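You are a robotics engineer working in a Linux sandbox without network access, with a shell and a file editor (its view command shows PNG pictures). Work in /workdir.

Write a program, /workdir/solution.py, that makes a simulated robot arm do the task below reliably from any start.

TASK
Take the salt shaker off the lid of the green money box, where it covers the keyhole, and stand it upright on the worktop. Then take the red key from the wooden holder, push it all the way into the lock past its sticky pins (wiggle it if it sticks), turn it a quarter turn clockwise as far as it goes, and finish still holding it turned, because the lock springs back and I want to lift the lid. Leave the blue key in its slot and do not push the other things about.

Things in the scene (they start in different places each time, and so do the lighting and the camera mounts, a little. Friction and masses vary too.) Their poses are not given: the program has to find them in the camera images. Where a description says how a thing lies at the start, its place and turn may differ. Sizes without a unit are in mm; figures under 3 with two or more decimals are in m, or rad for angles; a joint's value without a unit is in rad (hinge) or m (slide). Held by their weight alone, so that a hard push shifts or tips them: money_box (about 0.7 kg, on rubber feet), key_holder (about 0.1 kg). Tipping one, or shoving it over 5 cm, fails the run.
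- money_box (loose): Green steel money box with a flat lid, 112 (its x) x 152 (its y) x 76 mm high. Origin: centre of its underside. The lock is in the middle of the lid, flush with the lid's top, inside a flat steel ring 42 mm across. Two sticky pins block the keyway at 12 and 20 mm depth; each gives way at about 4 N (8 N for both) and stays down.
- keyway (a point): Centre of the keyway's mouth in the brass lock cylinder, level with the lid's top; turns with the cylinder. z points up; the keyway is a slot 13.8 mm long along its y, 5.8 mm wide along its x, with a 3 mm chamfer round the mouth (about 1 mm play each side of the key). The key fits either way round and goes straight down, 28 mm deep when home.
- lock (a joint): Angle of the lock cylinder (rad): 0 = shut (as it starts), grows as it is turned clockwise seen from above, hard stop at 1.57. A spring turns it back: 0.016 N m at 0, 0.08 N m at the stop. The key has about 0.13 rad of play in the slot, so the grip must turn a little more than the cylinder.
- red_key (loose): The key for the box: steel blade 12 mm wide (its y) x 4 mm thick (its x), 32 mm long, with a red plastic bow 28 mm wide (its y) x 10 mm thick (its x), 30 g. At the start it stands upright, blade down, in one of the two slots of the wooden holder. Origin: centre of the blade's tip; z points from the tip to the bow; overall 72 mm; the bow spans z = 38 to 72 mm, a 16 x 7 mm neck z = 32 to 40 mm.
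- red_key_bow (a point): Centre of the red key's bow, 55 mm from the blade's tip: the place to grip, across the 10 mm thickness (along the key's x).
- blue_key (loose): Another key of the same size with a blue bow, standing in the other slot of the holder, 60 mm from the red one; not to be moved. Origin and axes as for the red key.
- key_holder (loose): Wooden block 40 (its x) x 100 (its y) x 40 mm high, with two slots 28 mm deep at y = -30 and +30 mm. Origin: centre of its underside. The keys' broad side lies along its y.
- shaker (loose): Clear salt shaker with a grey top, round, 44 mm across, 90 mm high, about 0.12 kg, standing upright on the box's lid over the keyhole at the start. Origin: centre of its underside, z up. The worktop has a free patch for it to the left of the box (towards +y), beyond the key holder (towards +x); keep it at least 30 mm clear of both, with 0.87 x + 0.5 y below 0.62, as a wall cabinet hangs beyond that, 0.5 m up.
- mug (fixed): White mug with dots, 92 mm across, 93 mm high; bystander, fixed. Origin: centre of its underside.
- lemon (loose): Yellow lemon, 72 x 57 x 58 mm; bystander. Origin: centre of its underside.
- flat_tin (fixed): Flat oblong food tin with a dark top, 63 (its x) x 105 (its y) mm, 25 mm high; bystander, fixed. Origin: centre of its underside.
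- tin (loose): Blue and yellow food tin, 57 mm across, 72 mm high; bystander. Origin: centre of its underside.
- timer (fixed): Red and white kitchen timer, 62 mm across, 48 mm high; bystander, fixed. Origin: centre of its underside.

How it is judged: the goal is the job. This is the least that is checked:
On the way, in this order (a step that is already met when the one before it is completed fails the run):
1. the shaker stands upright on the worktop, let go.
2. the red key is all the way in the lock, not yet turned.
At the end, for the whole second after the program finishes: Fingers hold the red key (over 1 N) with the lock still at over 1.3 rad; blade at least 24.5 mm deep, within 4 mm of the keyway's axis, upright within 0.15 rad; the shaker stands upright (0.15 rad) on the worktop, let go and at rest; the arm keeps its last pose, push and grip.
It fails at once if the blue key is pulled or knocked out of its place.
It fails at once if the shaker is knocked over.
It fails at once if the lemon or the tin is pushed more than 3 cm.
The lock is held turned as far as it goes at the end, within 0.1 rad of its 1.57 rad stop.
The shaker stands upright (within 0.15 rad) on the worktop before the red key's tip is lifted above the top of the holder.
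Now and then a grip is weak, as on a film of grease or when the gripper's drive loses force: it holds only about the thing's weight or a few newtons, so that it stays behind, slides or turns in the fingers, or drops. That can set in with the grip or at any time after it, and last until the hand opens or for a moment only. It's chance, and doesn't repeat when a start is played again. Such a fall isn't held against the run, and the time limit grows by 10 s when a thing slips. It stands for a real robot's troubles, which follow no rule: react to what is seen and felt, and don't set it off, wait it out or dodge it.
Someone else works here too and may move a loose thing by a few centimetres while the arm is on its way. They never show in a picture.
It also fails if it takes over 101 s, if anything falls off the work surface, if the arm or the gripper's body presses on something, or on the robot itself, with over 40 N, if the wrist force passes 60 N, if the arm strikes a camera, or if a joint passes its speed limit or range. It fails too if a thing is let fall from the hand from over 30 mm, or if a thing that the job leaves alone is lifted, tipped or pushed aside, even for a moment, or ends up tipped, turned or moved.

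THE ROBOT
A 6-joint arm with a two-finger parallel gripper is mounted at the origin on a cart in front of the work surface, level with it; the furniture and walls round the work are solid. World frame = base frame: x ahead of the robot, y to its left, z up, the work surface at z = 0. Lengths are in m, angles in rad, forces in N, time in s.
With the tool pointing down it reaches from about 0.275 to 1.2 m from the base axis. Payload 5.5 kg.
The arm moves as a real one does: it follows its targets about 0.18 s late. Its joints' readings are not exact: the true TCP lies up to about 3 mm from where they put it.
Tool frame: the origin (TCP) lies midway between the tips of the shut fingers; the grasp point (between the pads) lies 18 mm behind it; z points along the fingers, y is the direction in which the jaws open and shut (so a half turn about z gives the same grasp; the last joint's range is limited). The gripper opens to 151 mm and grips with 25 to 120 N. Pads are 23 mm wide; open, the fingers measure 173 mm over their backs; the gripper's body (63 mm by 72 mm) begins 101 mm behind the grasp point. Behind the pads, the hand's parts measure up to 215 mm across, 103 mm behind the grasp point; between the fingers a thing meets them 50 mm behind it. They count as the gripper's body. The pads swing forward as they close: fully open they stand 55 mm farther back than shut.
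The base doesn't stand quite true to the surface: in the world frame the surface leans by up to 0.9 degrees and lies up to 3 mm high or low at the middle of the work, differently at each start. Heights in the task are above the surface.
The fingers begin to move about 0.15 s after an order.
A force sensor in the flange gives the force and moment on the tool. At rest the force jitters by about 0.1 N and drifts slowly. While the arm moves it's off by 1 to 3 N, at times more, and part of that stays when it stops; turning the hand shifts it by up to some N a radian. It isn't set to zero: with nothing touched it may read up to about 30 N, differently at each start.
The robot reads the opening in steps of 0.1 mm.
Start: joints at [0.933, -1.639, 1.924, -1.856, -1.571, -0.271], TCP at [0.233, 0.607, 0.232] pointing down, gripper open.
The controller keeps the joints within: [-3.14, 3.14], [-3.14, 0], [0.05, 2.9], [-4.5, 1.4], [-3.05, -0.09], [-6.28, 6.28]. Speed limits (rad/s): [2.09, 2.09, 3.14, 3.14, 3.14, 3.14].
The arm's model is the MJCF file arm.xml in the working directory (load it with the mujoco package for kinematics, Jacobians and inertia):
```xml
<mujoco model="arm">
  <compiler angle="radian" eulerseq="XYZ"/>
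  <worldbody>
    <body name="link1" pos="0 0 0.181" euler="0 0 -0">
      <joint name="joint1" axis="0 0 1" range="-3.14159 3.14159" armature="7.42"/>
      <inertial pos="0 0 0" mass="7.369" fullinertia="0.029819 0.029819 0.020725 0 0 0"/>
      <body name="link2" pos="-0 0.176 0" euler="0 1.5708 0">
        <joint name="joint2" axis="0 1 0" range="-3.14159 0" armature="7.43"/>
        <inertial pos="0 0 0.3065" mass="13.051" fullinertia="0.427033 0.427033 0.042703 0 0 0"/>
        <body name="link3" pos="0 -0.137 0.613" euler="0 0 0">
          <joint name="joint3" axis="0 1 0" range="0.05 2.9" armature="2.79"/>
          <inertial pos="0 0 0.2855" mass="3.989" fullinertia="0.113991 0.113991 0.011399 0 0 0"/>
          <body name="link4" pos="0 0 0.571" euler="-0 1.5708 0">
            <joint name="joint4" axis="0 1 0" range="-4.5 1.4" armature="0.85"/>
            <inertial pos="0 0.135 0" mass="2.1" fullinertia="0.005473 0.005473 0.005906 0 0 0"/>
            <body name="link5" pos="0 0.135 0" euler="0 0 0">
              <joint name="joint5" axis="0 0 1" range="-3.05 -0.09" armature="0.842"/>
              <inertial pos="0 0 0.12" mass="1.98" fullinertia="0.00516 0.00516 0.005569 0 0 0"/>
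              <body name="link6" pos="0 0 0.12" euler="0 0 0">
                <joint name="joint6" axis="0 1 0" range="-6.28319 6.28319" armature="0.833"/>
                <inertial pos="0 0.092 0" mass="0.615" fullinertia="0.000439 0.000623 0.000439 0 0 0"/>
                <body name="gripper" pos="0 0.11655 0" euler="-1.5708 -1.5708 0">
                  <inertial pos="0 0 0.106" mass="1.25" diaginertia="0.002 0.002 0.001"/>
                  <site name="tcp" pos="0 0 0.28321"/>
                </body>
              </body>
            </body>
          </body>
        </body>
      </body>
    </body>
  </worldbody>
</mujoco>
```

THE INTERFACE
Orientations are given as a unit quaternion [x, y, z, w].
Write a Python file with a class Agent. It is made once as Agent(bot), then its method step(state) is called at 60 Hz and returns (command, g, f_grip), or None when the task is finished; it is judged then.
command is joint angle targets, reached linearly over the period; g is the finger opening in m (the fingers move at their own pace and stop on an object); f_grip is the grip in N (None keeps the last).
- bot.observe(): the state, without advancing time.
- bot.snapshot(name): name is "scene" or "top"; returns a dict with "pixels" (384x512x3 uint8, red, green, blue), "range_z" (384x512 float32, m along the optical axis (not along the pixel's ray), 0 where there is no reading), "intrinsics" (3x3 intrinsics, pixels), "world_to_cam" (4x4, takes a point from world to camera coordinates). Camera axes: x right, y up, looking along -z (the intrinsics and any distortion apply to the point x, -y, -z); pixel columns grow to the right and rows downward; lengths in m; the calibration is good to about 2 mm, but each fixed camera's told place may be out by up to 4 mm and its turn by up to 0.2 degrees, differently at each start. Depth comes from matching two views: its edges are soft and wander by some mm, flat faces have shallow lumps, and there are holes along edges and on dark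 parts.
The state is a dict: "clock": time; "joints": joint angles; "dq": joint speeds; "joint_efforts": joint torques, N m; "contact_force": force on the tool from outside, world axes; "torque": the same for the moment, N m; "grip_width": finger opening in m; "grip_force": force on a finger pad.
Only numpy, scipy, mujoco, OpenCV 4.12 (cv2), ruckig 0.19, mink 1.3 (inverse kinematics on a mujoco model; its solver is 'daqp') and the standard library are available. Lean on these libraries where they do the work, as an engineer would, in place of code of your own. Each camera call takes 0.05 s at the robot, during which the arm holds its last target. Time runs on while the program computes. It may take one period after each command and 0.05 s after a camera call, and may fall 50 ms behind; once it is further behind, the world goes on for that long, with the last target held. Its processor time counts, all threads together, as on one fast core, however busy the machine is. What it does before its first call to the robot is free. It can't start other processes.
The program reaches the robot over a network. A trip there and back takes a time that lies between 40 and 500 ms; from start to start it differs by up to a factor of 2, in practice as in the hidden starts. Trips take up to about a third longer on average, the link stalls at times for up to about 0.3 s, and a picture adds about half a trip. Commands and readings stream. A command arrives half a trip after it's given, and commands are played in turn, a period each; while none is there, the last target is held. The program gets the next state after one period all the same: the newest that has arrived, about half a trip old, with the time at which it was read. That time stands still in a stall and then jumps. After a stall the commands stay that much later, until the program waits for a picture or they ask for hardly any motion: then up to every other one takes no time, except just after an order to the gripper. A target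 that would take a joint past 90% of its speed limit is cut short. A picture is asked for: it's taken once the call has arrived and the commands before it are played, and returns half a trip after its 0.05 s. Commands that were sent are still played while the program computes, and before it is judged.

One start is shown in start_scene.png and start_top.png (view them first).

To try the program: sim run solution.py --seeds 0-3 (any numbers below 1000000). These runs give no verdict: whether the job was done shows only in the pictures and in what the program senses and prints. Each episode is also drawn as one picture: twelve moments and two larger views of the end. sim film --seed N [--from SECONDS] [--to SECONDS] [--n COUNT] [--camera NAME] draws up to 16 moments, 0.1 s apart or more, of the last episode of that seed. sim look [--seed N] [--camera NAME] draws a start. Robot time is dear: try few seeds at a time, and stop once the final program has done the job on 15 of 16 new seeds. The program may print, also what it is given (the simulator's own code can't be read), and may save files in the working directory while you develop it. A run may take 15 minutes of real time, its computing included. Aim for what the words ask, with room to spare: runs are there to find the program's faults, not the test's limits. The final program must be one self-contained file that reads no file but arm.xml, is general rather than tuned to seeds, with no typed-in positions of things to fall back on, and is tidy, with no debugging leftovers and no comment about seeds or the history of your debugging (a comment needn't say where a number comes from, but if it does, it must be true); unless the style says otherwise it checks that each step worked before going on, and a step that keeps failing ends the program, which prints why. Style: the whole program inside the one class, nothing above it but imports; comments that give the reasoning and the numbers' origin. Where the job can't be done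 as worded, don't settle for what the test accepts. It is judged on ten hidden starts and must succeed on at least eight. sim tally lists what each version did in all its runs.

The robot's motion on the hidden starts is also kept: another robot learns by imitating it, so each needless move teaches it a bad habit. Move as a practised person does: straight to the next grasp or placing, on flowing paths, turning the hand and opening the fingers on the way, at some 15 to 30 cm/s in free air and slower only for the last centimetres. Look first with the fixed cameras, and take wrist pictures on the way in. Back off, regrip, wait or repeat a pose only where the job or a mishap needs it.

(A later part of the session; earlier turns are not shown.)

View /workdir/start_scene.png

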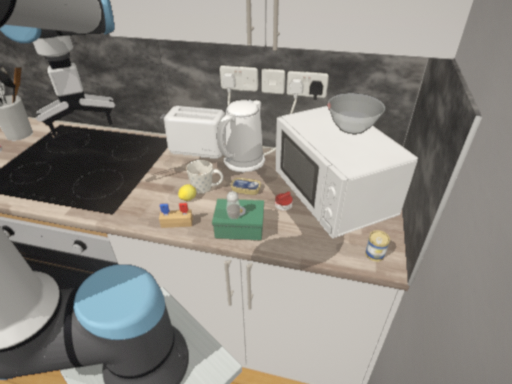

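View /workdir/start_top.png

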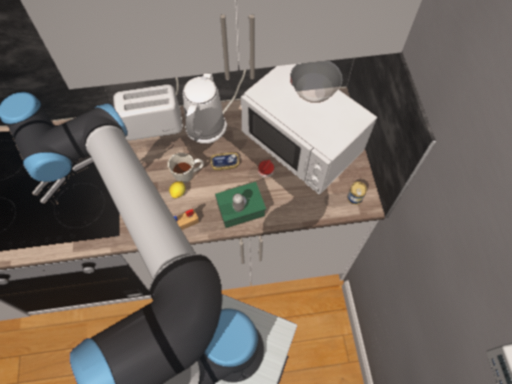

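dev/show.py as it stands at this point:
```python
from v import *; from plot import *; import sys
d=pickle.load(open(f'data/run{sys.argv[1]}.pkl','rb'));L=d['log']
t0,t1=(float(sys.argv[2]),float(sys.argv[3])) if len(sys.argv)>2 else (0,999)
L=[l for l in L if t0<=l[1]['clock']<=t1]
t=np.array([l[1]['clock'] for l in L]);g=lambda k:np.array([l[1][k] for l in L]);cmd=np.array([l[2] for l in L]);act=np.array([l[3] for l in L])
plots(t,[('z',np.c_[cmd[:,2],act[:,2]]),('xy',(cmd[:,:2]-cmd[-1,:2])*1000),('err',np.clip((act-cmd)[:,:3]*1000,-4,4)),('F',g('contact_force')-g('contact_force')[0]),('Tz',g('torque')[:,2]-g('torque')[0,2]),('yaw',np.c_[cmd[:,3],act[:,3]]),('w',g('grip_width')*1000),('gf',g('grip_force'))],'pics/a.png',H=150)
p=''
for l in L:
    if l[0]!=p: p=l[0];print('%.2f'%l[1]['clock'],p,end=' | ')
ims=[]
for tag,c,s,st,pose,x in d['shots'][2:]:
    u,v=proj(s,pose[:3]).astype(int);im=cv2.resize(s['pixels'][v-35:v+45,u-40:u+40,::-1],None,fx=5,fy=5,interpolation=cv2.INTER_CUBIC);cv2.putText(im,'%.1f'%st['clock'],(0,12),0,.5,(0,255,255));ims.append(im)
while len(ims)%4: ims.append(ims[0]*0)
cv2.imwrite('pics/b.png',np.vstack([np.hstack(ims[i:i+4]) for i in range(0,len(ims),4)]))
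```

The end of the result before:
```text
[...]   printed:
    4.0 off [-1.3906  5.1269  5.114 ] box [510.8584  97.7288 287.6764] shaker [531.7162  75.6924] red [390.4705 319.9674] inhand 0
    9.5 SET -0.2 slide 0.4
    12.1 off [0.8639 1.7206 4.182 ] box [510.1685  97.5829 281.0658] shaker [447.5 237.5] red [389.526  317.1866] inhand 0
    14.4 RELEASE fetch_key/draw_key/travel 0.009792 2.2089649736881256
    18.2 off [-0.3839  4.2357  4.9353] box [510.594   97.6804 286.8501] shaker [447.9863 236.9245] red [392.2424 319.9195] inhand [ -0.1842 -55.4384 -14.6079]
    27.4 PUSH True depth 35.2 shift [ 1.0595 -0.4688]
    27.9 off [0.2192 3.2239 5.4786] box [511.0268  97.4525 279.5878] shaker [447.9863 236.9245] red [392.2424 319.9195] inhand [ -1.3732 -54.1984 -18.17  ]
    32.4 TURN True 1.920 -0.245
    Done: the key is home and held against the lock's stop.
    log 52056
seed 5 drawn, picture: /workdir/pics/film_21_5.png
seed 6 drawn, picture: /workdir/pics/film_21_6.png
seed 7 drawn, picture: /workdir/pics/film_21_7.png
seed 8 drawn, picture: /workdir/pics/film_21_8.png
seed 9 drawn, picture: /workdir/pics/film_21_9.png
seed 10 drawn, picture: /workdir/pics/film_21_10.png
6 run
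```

```bash
cd /workdir; python dev/show.py 8 12 60; python dev/replay.py 7 8 10 2>&1 | grep -v Warn
```

View /workdir/pics/a.png

View /workdir/pics/b.png

```text
12.01 fetch_key/reach_for_key/travel | 12.57 fetch_key/draw_key/grip/pause/until | 12.72 fetch_key/draw_key/grip/until | 13.25 fetch_key/draw_key/grip/pause/until | 13.30 fetch_key/draw_key/travel | 15.08 fetch_key/sight_key/look/pause/until | 15.28 insert_key/travel | 16.47 insert_key/push_key/push_key/settle/until | 16.78 insert_key/push_key/push_key | 20.40 insert_key/sight_key/look/pause/until | 20.52 insert_key/regrip_key/release/release/until | 21.52 insert_key/regrip_key/travel | 21.83 insert_key/regrip_key/grip/pause/until | 21.89 insert_key/regrip_key/grip/until | 22.40 insert_key/regrip_key/grip/pause/until | 22.45 insert_key/regrip_key/sight_key/look/pause/until | 22.67 insert_key/travel | 23.56 insert_key/push_key/push_key | 24.71 insert_key/sight_key/look/pause/until | 24.93 insert_key/regrip_key/release/release/until | 25.69 insert_key/regrip_key/travel | 26.06 insert_key/regrip_key/grip/pause/until | 26.24 insert_key/regrip_key/grip/until | 26.77 insert_key/regrip_key/grip/pause/until | 26.82 insert_key/regrip_key/sight_key/look/pause/until | 27.07 insert_key/travel | 27.96 insert_key/push_key/push_key | 53.23 turn_key/turn_key | 56.65 turn_key/turn_key/until | 7 3.2 off [-3.8634  3.7131  0.6183] rng 0.0 box [446.0764 209.2414 336.7201]   0.03
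7 10.6 off [-2.1126  2.6184 -0.4038] rng 0.5 box [446.1264 209.2338 340.5563]  [364.6624 410.9295] 0.08
   rough [  0. -50.   0.]
7 14.6 off [-1.9081  3.9115  0.0799] rng 1.3 box [445.9271 208.7078 335.1438] [ -0.795  -52.2015  -4.8967]  0.06
   rough [  0. -52.   0.]
7 26.1 off [-1.6384  3.0582 -0.8353] rng 0.5 box [445.9483 208.5573 332.126 ] [ -1.2567 -51.7839  -3.561 ]  0.06
8 4.1 off [ 2.6226  6.4992 -0.3942] rng 0.5 box [510.126   87.7873 674.5495]   0.03
8 11.8 off [ 4.7129  4.9998 -0.1943] rng -0.1 box [510.0275  87.6723 677.6107]  [403.0454 224.2025] 0.06
   rough [  3. -46.   0.]
8 15.7 off [4.5382 5.1857 0.4504] rng -0.9 box [510.1986  88.1047 677.869 ] [  3.2461 -46.1634   2.9908]  0.10
   rough [  0. -46.   0.]
8 21.1 off [4.167  5.6505 0.7696] rng -0.6 box [510.1319  87.9936 677.9808] [ -0.3665 -43.7824 -14.1295]  0.10
   rough [   4.4077  -39.7702 -100.    ]
8 23.0 off [ 4.1743  4.3504 -0.0868] rng -0.4 box [510.3826  88.0348 679.185 ] [  6.6937 -41.4705 -97.5746]  0.07
   rough [   4.4077  -37.7702 -100.    ]
8 25.2 off [ 4.118   4.2307 -0.2186] rng -0.0 box [509.8381  87.8407 677.8571] [  8.7524 -37.7712 -96.4846]  0.08
   rough [  9. -42.   0.]
8 27.4 off [ 3.7324  3.7688 -0.8438] rng -0.3 box [510.1815  87.9885 674.7613] [ 12.3442 -42.9826   8.0425]  0.07
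   rough [  0. -32.   0.]
8 57.6 off [ 4.0916  3.4884 -0.8831] rng 0.6 box [504.3701  83.019  618.7292] [  0.9395 -34.5578  -2.9293]  0.06
10 4.0 off [-1.3906  5.1269  5.114 ] rng -0.1 box [510.1685  97.5829 281.0658]   0.03
10 12.1 off [0.8639 1.7206 4.182 ] rng -0.8 box [510.7394  97.6966 286.1257]  [392.2424 319.9195] 0.07
   rough [  0. -58.   0.]
10 18.2 off [-0.3839  4.2357  4.9353] rng 0.3 box [510.594   97.6804 286.8501] [ -0.1842 -55.4384 -14.6079]  0.10
   rough [  0. -46.   0.]
10 27.9 off [-0.0697  3.0466  4.8493] rng -1.2 box [511.0268  97.4525 279.5878] [ -2.072  -48.7987 -12.6914]  0.10
   rough [  0. -46.   0.]
10 32.7 off [-0.096   3.316   4.7998] rng 0.6 box [512.0325  96.2222 270.6296] [ -1.7269 -48.2615  -8.9925]  0.06
```

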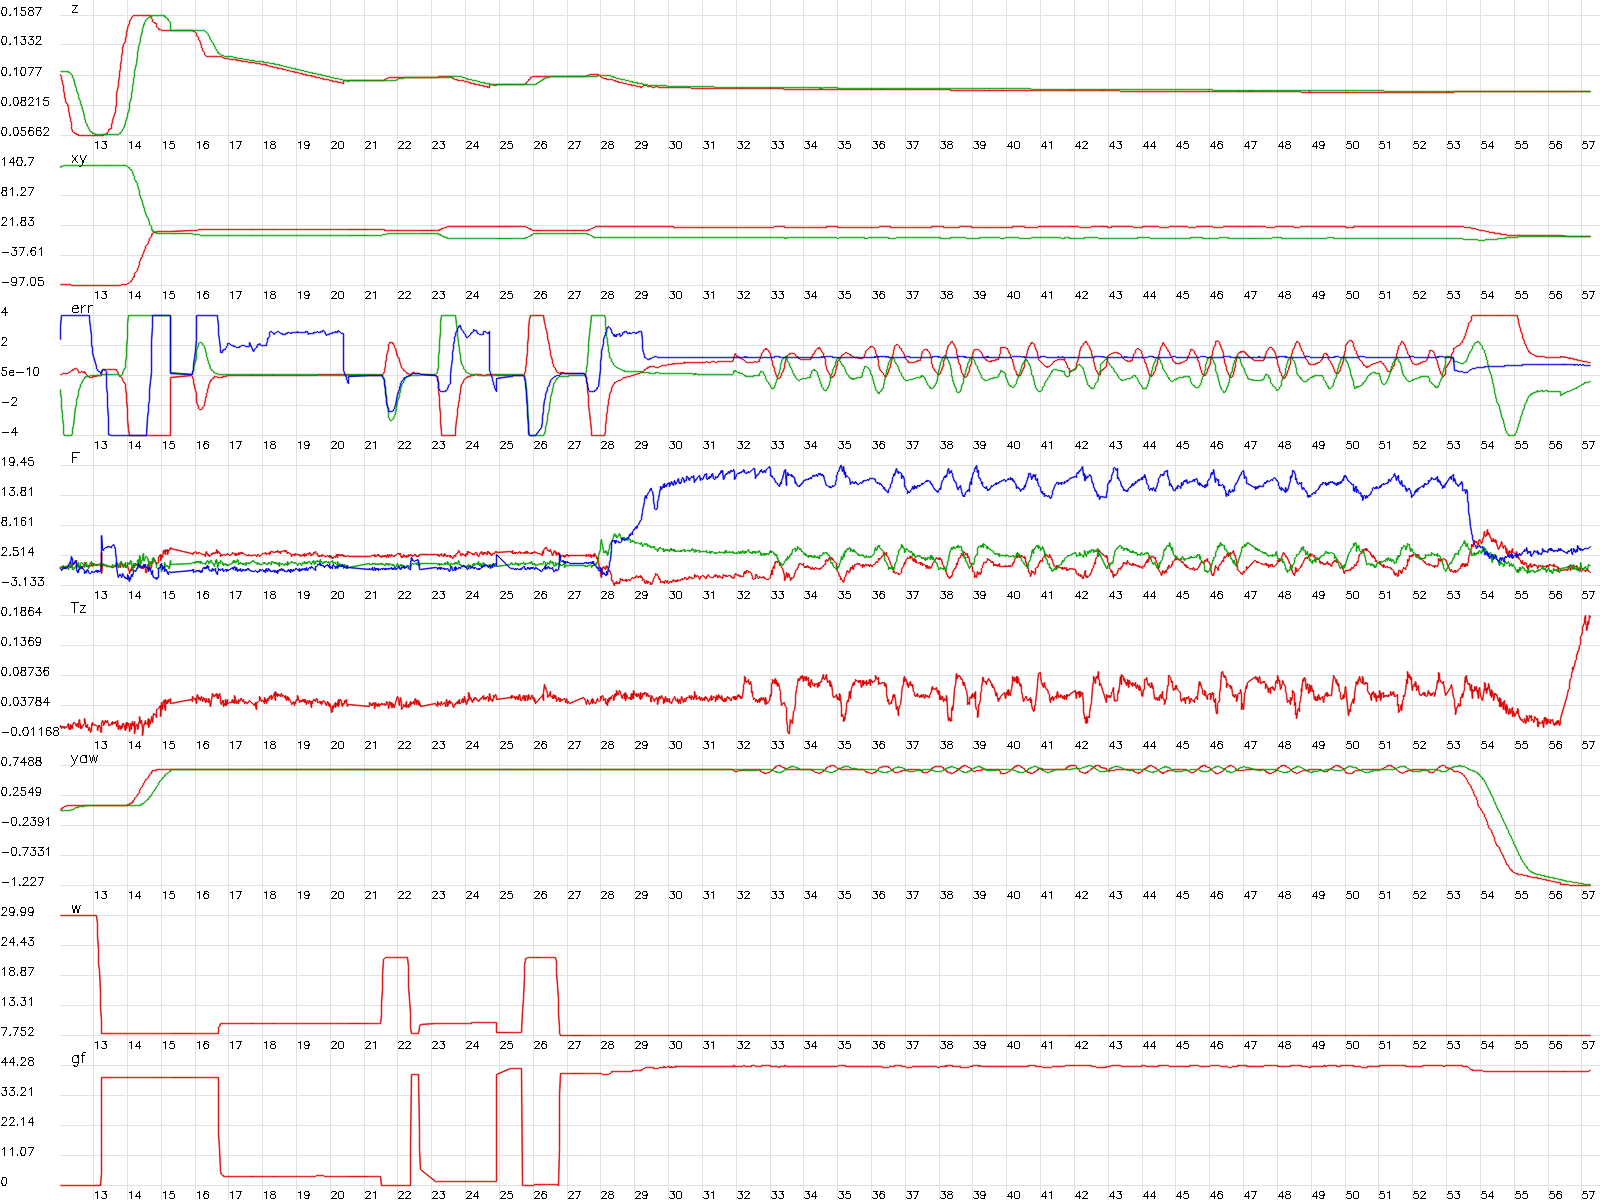

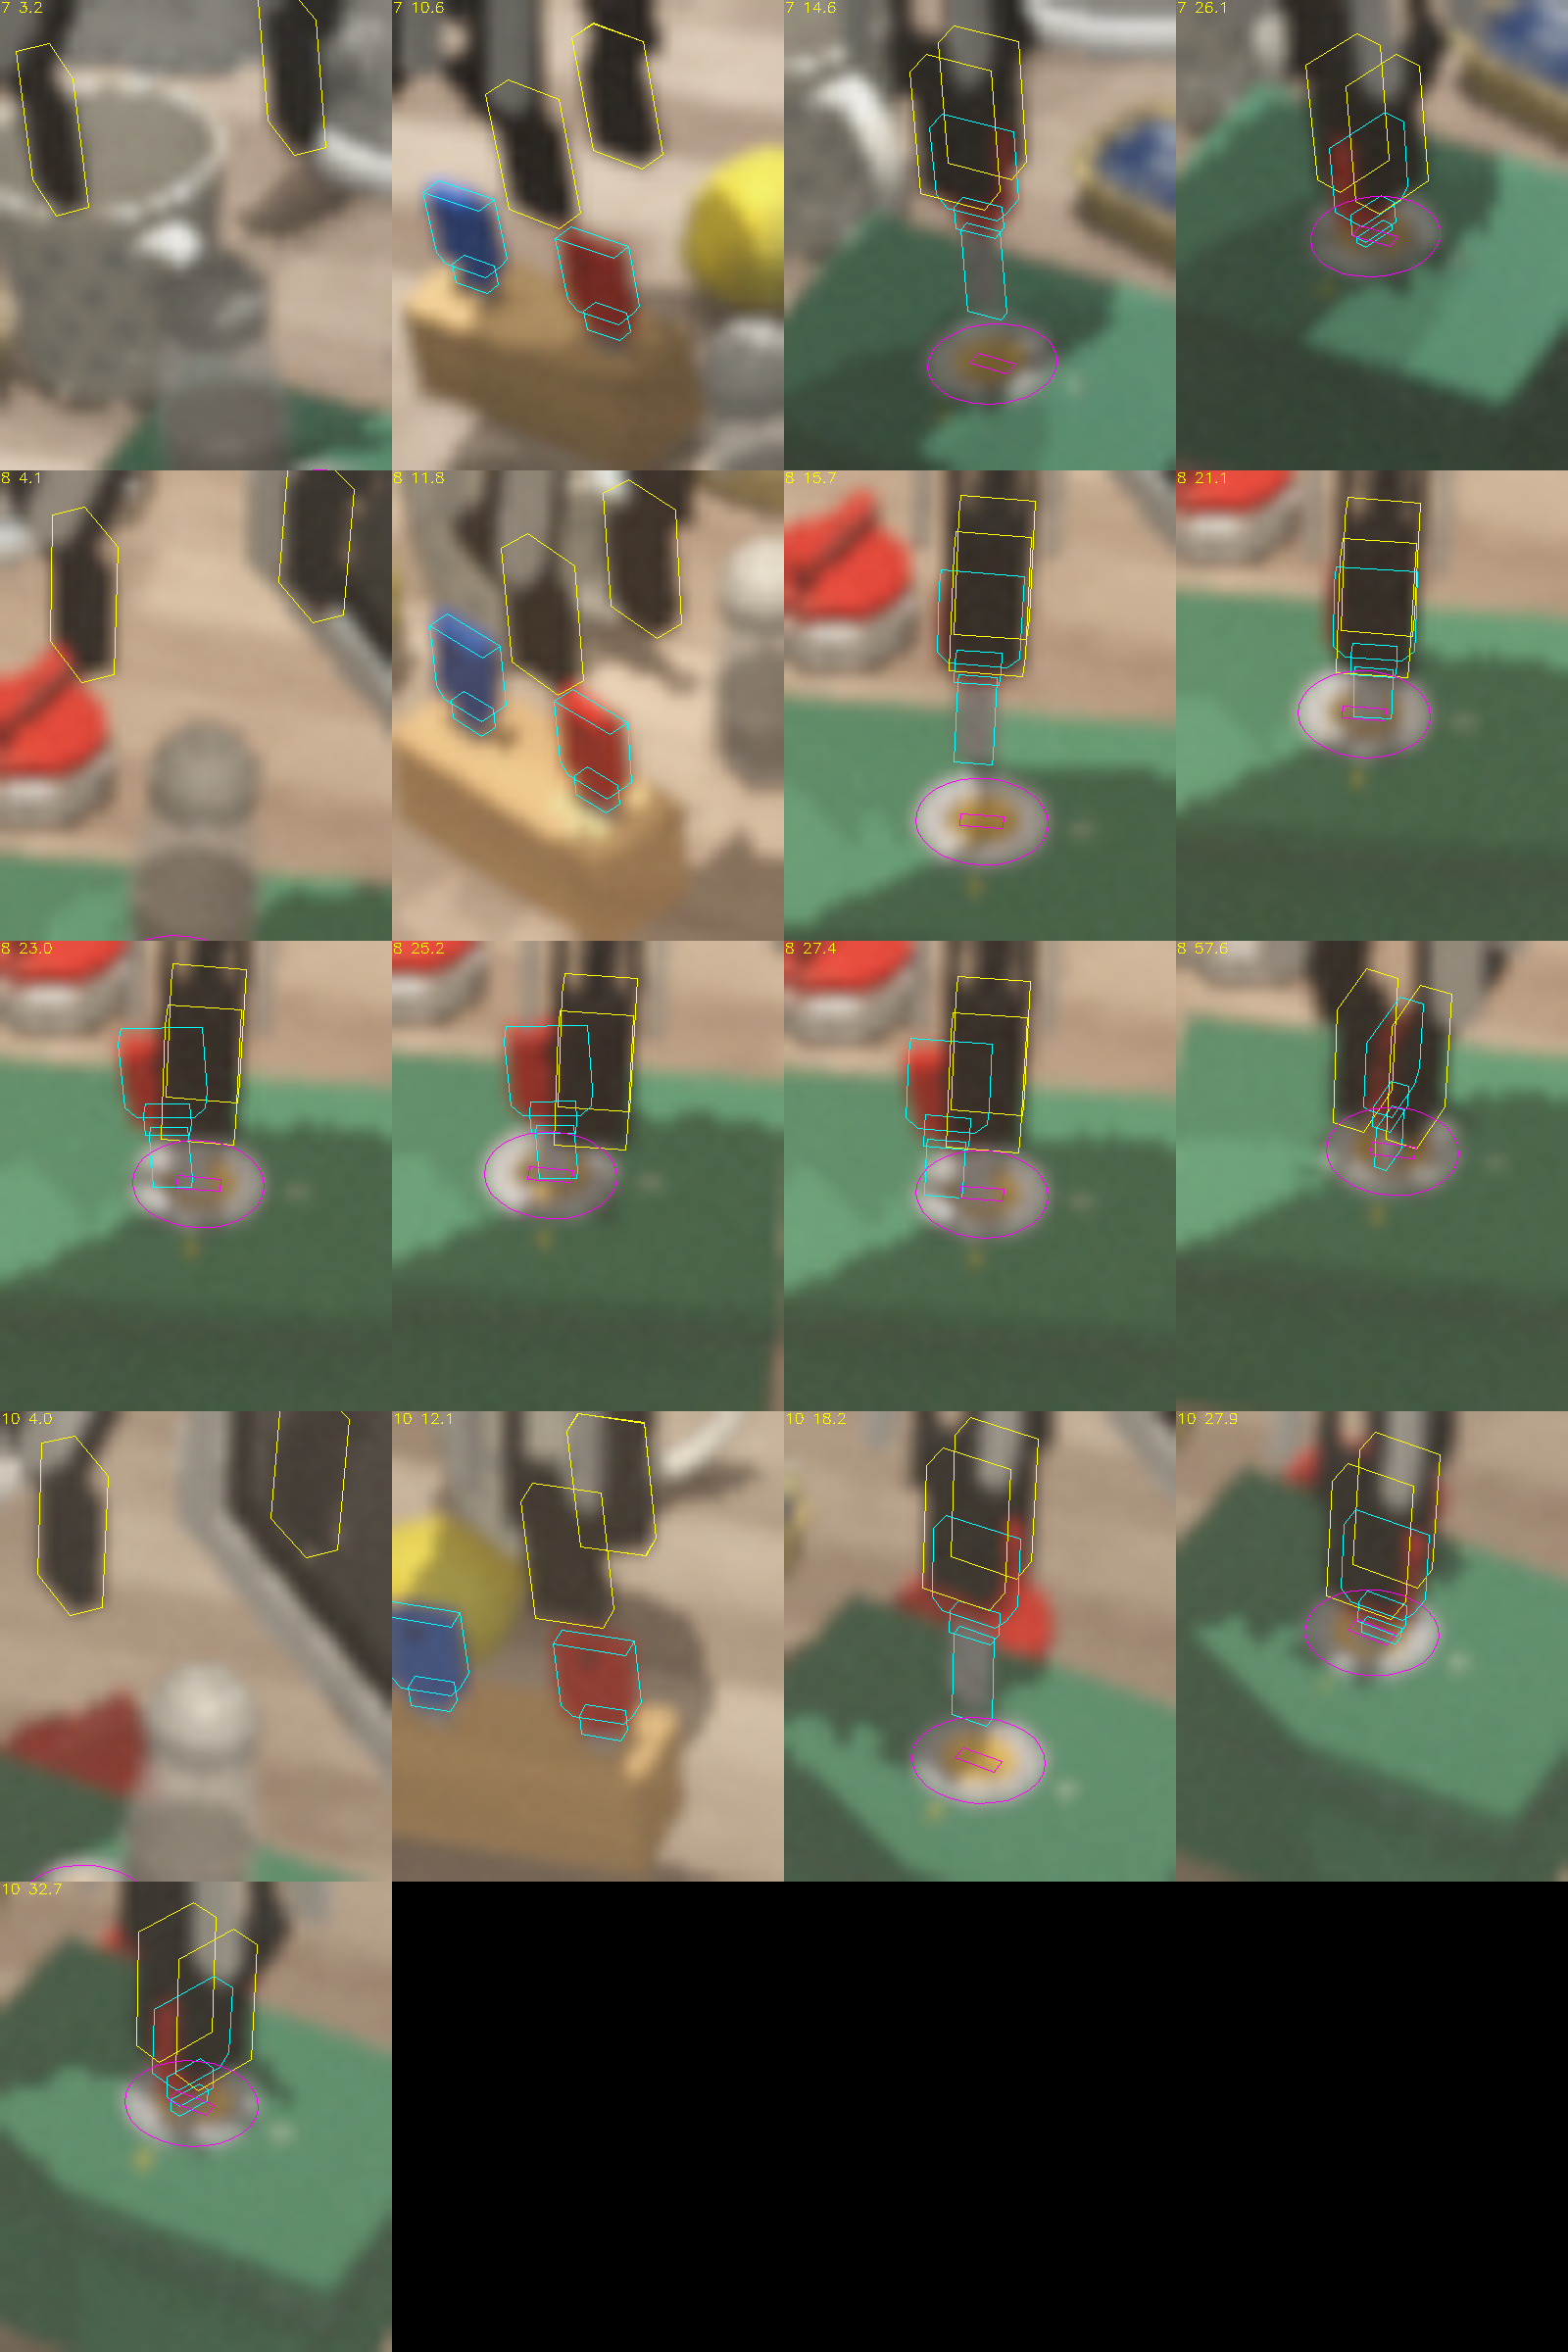

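```bash
cd /workdir; cat > dev/weak.py <<'E'
import pickle,sys,numpy as np
for s in sys.argv[1:]:
    L=pickle.load(open(f'/workdir/data/run{s}.pkl','rb'))['log'];p=None;out=[]
    for tag,st,cmd,act,g in L:
        k=(st['grip_force'],st['grip_width']*1000)
        if g==0 and (p is None or abs(k[0]-p[0])>6 or abs(k[1]-p[1])>.45) and (k[0]>0 or k[1]<8): out.append('%.2f:%.0fN/%.1f z%.0f'%(st['clock'],*k,act[2]*1000));p=k
    print(s,' | '.join(out))
E
python dev/weak.py 0 1 2 3 4 5 6 7 8 9 10; python dev/show.py 5 3 14
```

View /workdir/pics/a.png

```text
0 5.30:0N/45.1 z106 | 5.32:0N/42.3 z106 | 5.33:18N/40.0 z106 | 5.35:25N/39.3 z107 | 13.57:16N/9.2 z59 | 13.59:40N/8.2 z59 | 13.84:15N/9.3 z59 | 13.91:9N/9.6 z59 | 20.88:45N/8.5 z109
1 5.80:0N/39.4 z140 | 5.81:0N/38.0 z140 | 5.82:0N/36.7 z140 | 5.83:1N/34.1 z140 | 5.85:26N/32.0 z140 | 7.59:1N/40.7 z130 | 7.61:0N/38.0 z130 | 7.63:10N/34.2 z130 | 7.65:23N/33.0 z130 | 9.33:0N/43.4 z122 | 9.35:0N/40.7 z122 | 9.38:15N/35.6 z122 | 9.40:24N/34.9 z122 | 11.11:0N/42.0 z114 | 11.12:0N/40.7 z114 | 11.13:9N/38.1 z114 | 11.15:25N/36.8 z114 | 12.88:5N/40.8 z106 | 12.89:25N/39.1 z106 | 14.62:1N/42.0 z96 | 14.63:25N/40.4 z96 | 16.44:25N/39.9 z102 | 31.12:1N/10.4 z54 | 31.14:39N/8.4 z54
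2 5.31:1N/39.7 z108 | 5.33:26N/37.5 z108 | 21.18:0N/10.4 z55 | 21.20:36N/8.3 z55 | 31.56:43N/8.1 z90
3 4.73:1N/46.4 z102 | 4.75:0N/43.8 z102 | 4.77:1N/41.0 z102 | 4.78:26N/38.9 z102 | 19.84:0N/14.4 z53 | 19.85:0N/13.1 z53 | 19.87:3N/10.4 z53 | 19.88:36N/8.3 z53 | 27.48:42N/8.1 z88
4 5.05:0N/46.4 z109 | 5.06:1N/45.1 z109 | 5.08:0N/42.3 z109 | 5.09:11N/39.9 z109 | 5.13:25N/38.6 z109 | 20.66:16N/9.2 z59 | 20.68:40N/8.1 z59 | 20.93:19N/9.2 z59 | 20.97:6N/9.7 z59 | 25.92:44N/8.4 z113
5 5.97:0N/41.0 z106 | 6.01:25N/37.7 z107 | 6.63:27N/37.0 z109 | 13.42:0N/14.4 z59 | 13.43:0N/11.7 z59 | 13.45:12N/9.2 z59 | 13.47:41N/7.9 z60
6 4.83:0N/43.7 z113 | 4.83:1N/42.3 z113 | 4.85:4N/39.8 z113 | 4.87:26N/37.9 z113 | 11.72:0N/13.1 z62 | 11.72:0N/11.7 z62 | 11.74:15N/9.2 z62 | 11.76:40N/7.9 z62
7 4.74:1N/45.1 z111 | 4.75:1N/43.8 z111 | 4.76:0N/42.3 z111 | 4.78:9N/39.8 z111 | 4.79:25N/38.5 z111 | 12.08:0N/11.7 z60 | 12.10:14N/9.2 z60 | 12.12:40N/7.9 z61 | 14.06:19N/9.1 z167 | 14.08:10N/9.6 z167 | 14.12:4N/9.8 z166 | 14.20:45N/7.2 z163
8 5.67:1N/43.8 z110 | 5.68:0N/41.0 z110 | 5.70:13N/38.6 z110 | 5.72:25N/37.6 z110 | 13.19:0N/15.7 z57 | 13.22:4N/10.4 z57 | 13.23:13N/9.2 z57 | 13.25:40N/8.1 z57 | 16.71:19N/9.2 z126 | 16.75:5N/9.8 z125 | 22.38:14N/9.2 z105 | 22.40:41N/8.0 z105 | 22.63:19N/9.2 z106 | 22.67:6N/9.7 z105 | 26.24:0N/22.0 z103 | 26.68:0N/21.4 z106 | 26.69:0N/20.5 z106 | 26.70:0N/19.4 z106 | 26.72:0N/16.9 z106 | 26.75:0N/11.7 z106 | 26.77:13N/9.2 z106 | 26.77:33N/8.2 z106 | 26.79:41N/7.8 z107
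9 4.87:9N/38.5 z110 | 4.88:24N/37.2 z110 | 11.97:0N/11.7 z57 | 11.99:14N/9.2 z57 | 12.01:41N/7.8 z57
10 5.67:1N/41.0 z112 | 5.68:15N/38.6 z112 | 5.70:25N/37.6 z112 | 13.47:0N/15.7 z63 | 13.48:0N/13.1 z63 | 13.50:6N/10.4 z63 | 13.53:40N/7.8 z63 | 13.75:33N/8.3 z63 | 13.76:19N/9.1 z63 | 13.78:13N/9.3 z63 | 13.79:5N/9.8 z63 | 15.42:0N/11.6 z64 | 15.43:14N/9.2 z64 | 15.45:41N/7.6 z64
3.01 clear_lid/travel | 3.81 clear_lid/look/pause/until | 3.99 clear_lid/move_shaker/travel | 5.31 clear_lid/move_shaker/grip/pause/until | 5.41 clear_lid/move_shaker/grip/until | 6.01 clear_lid/move_shaker/grip/pause/until | 6.06 clear_lid/move_shaker/travel | 8.47 clear_lid/move_shaker/set_down/set_down/settle/until | 8.95 clear_lid/move_shaker/set_down/set_down | 9.43 clear_lid/move_shaker/release/release/until | 9.83 fetch_key/reach_for_key/travel | 11.53 fetch_key/reach_for_key/look/pause/until | 11.72 fetch_key/reach_for_key/travel | 12.84 fetch_key/draw_key/grip/pause/until | 12.93 fetch_key/draw_key/grip/until | 13.47 fetch_key/draw_key/grip/pause/until | 13.52 fetch_key/draw_key/travel |
```

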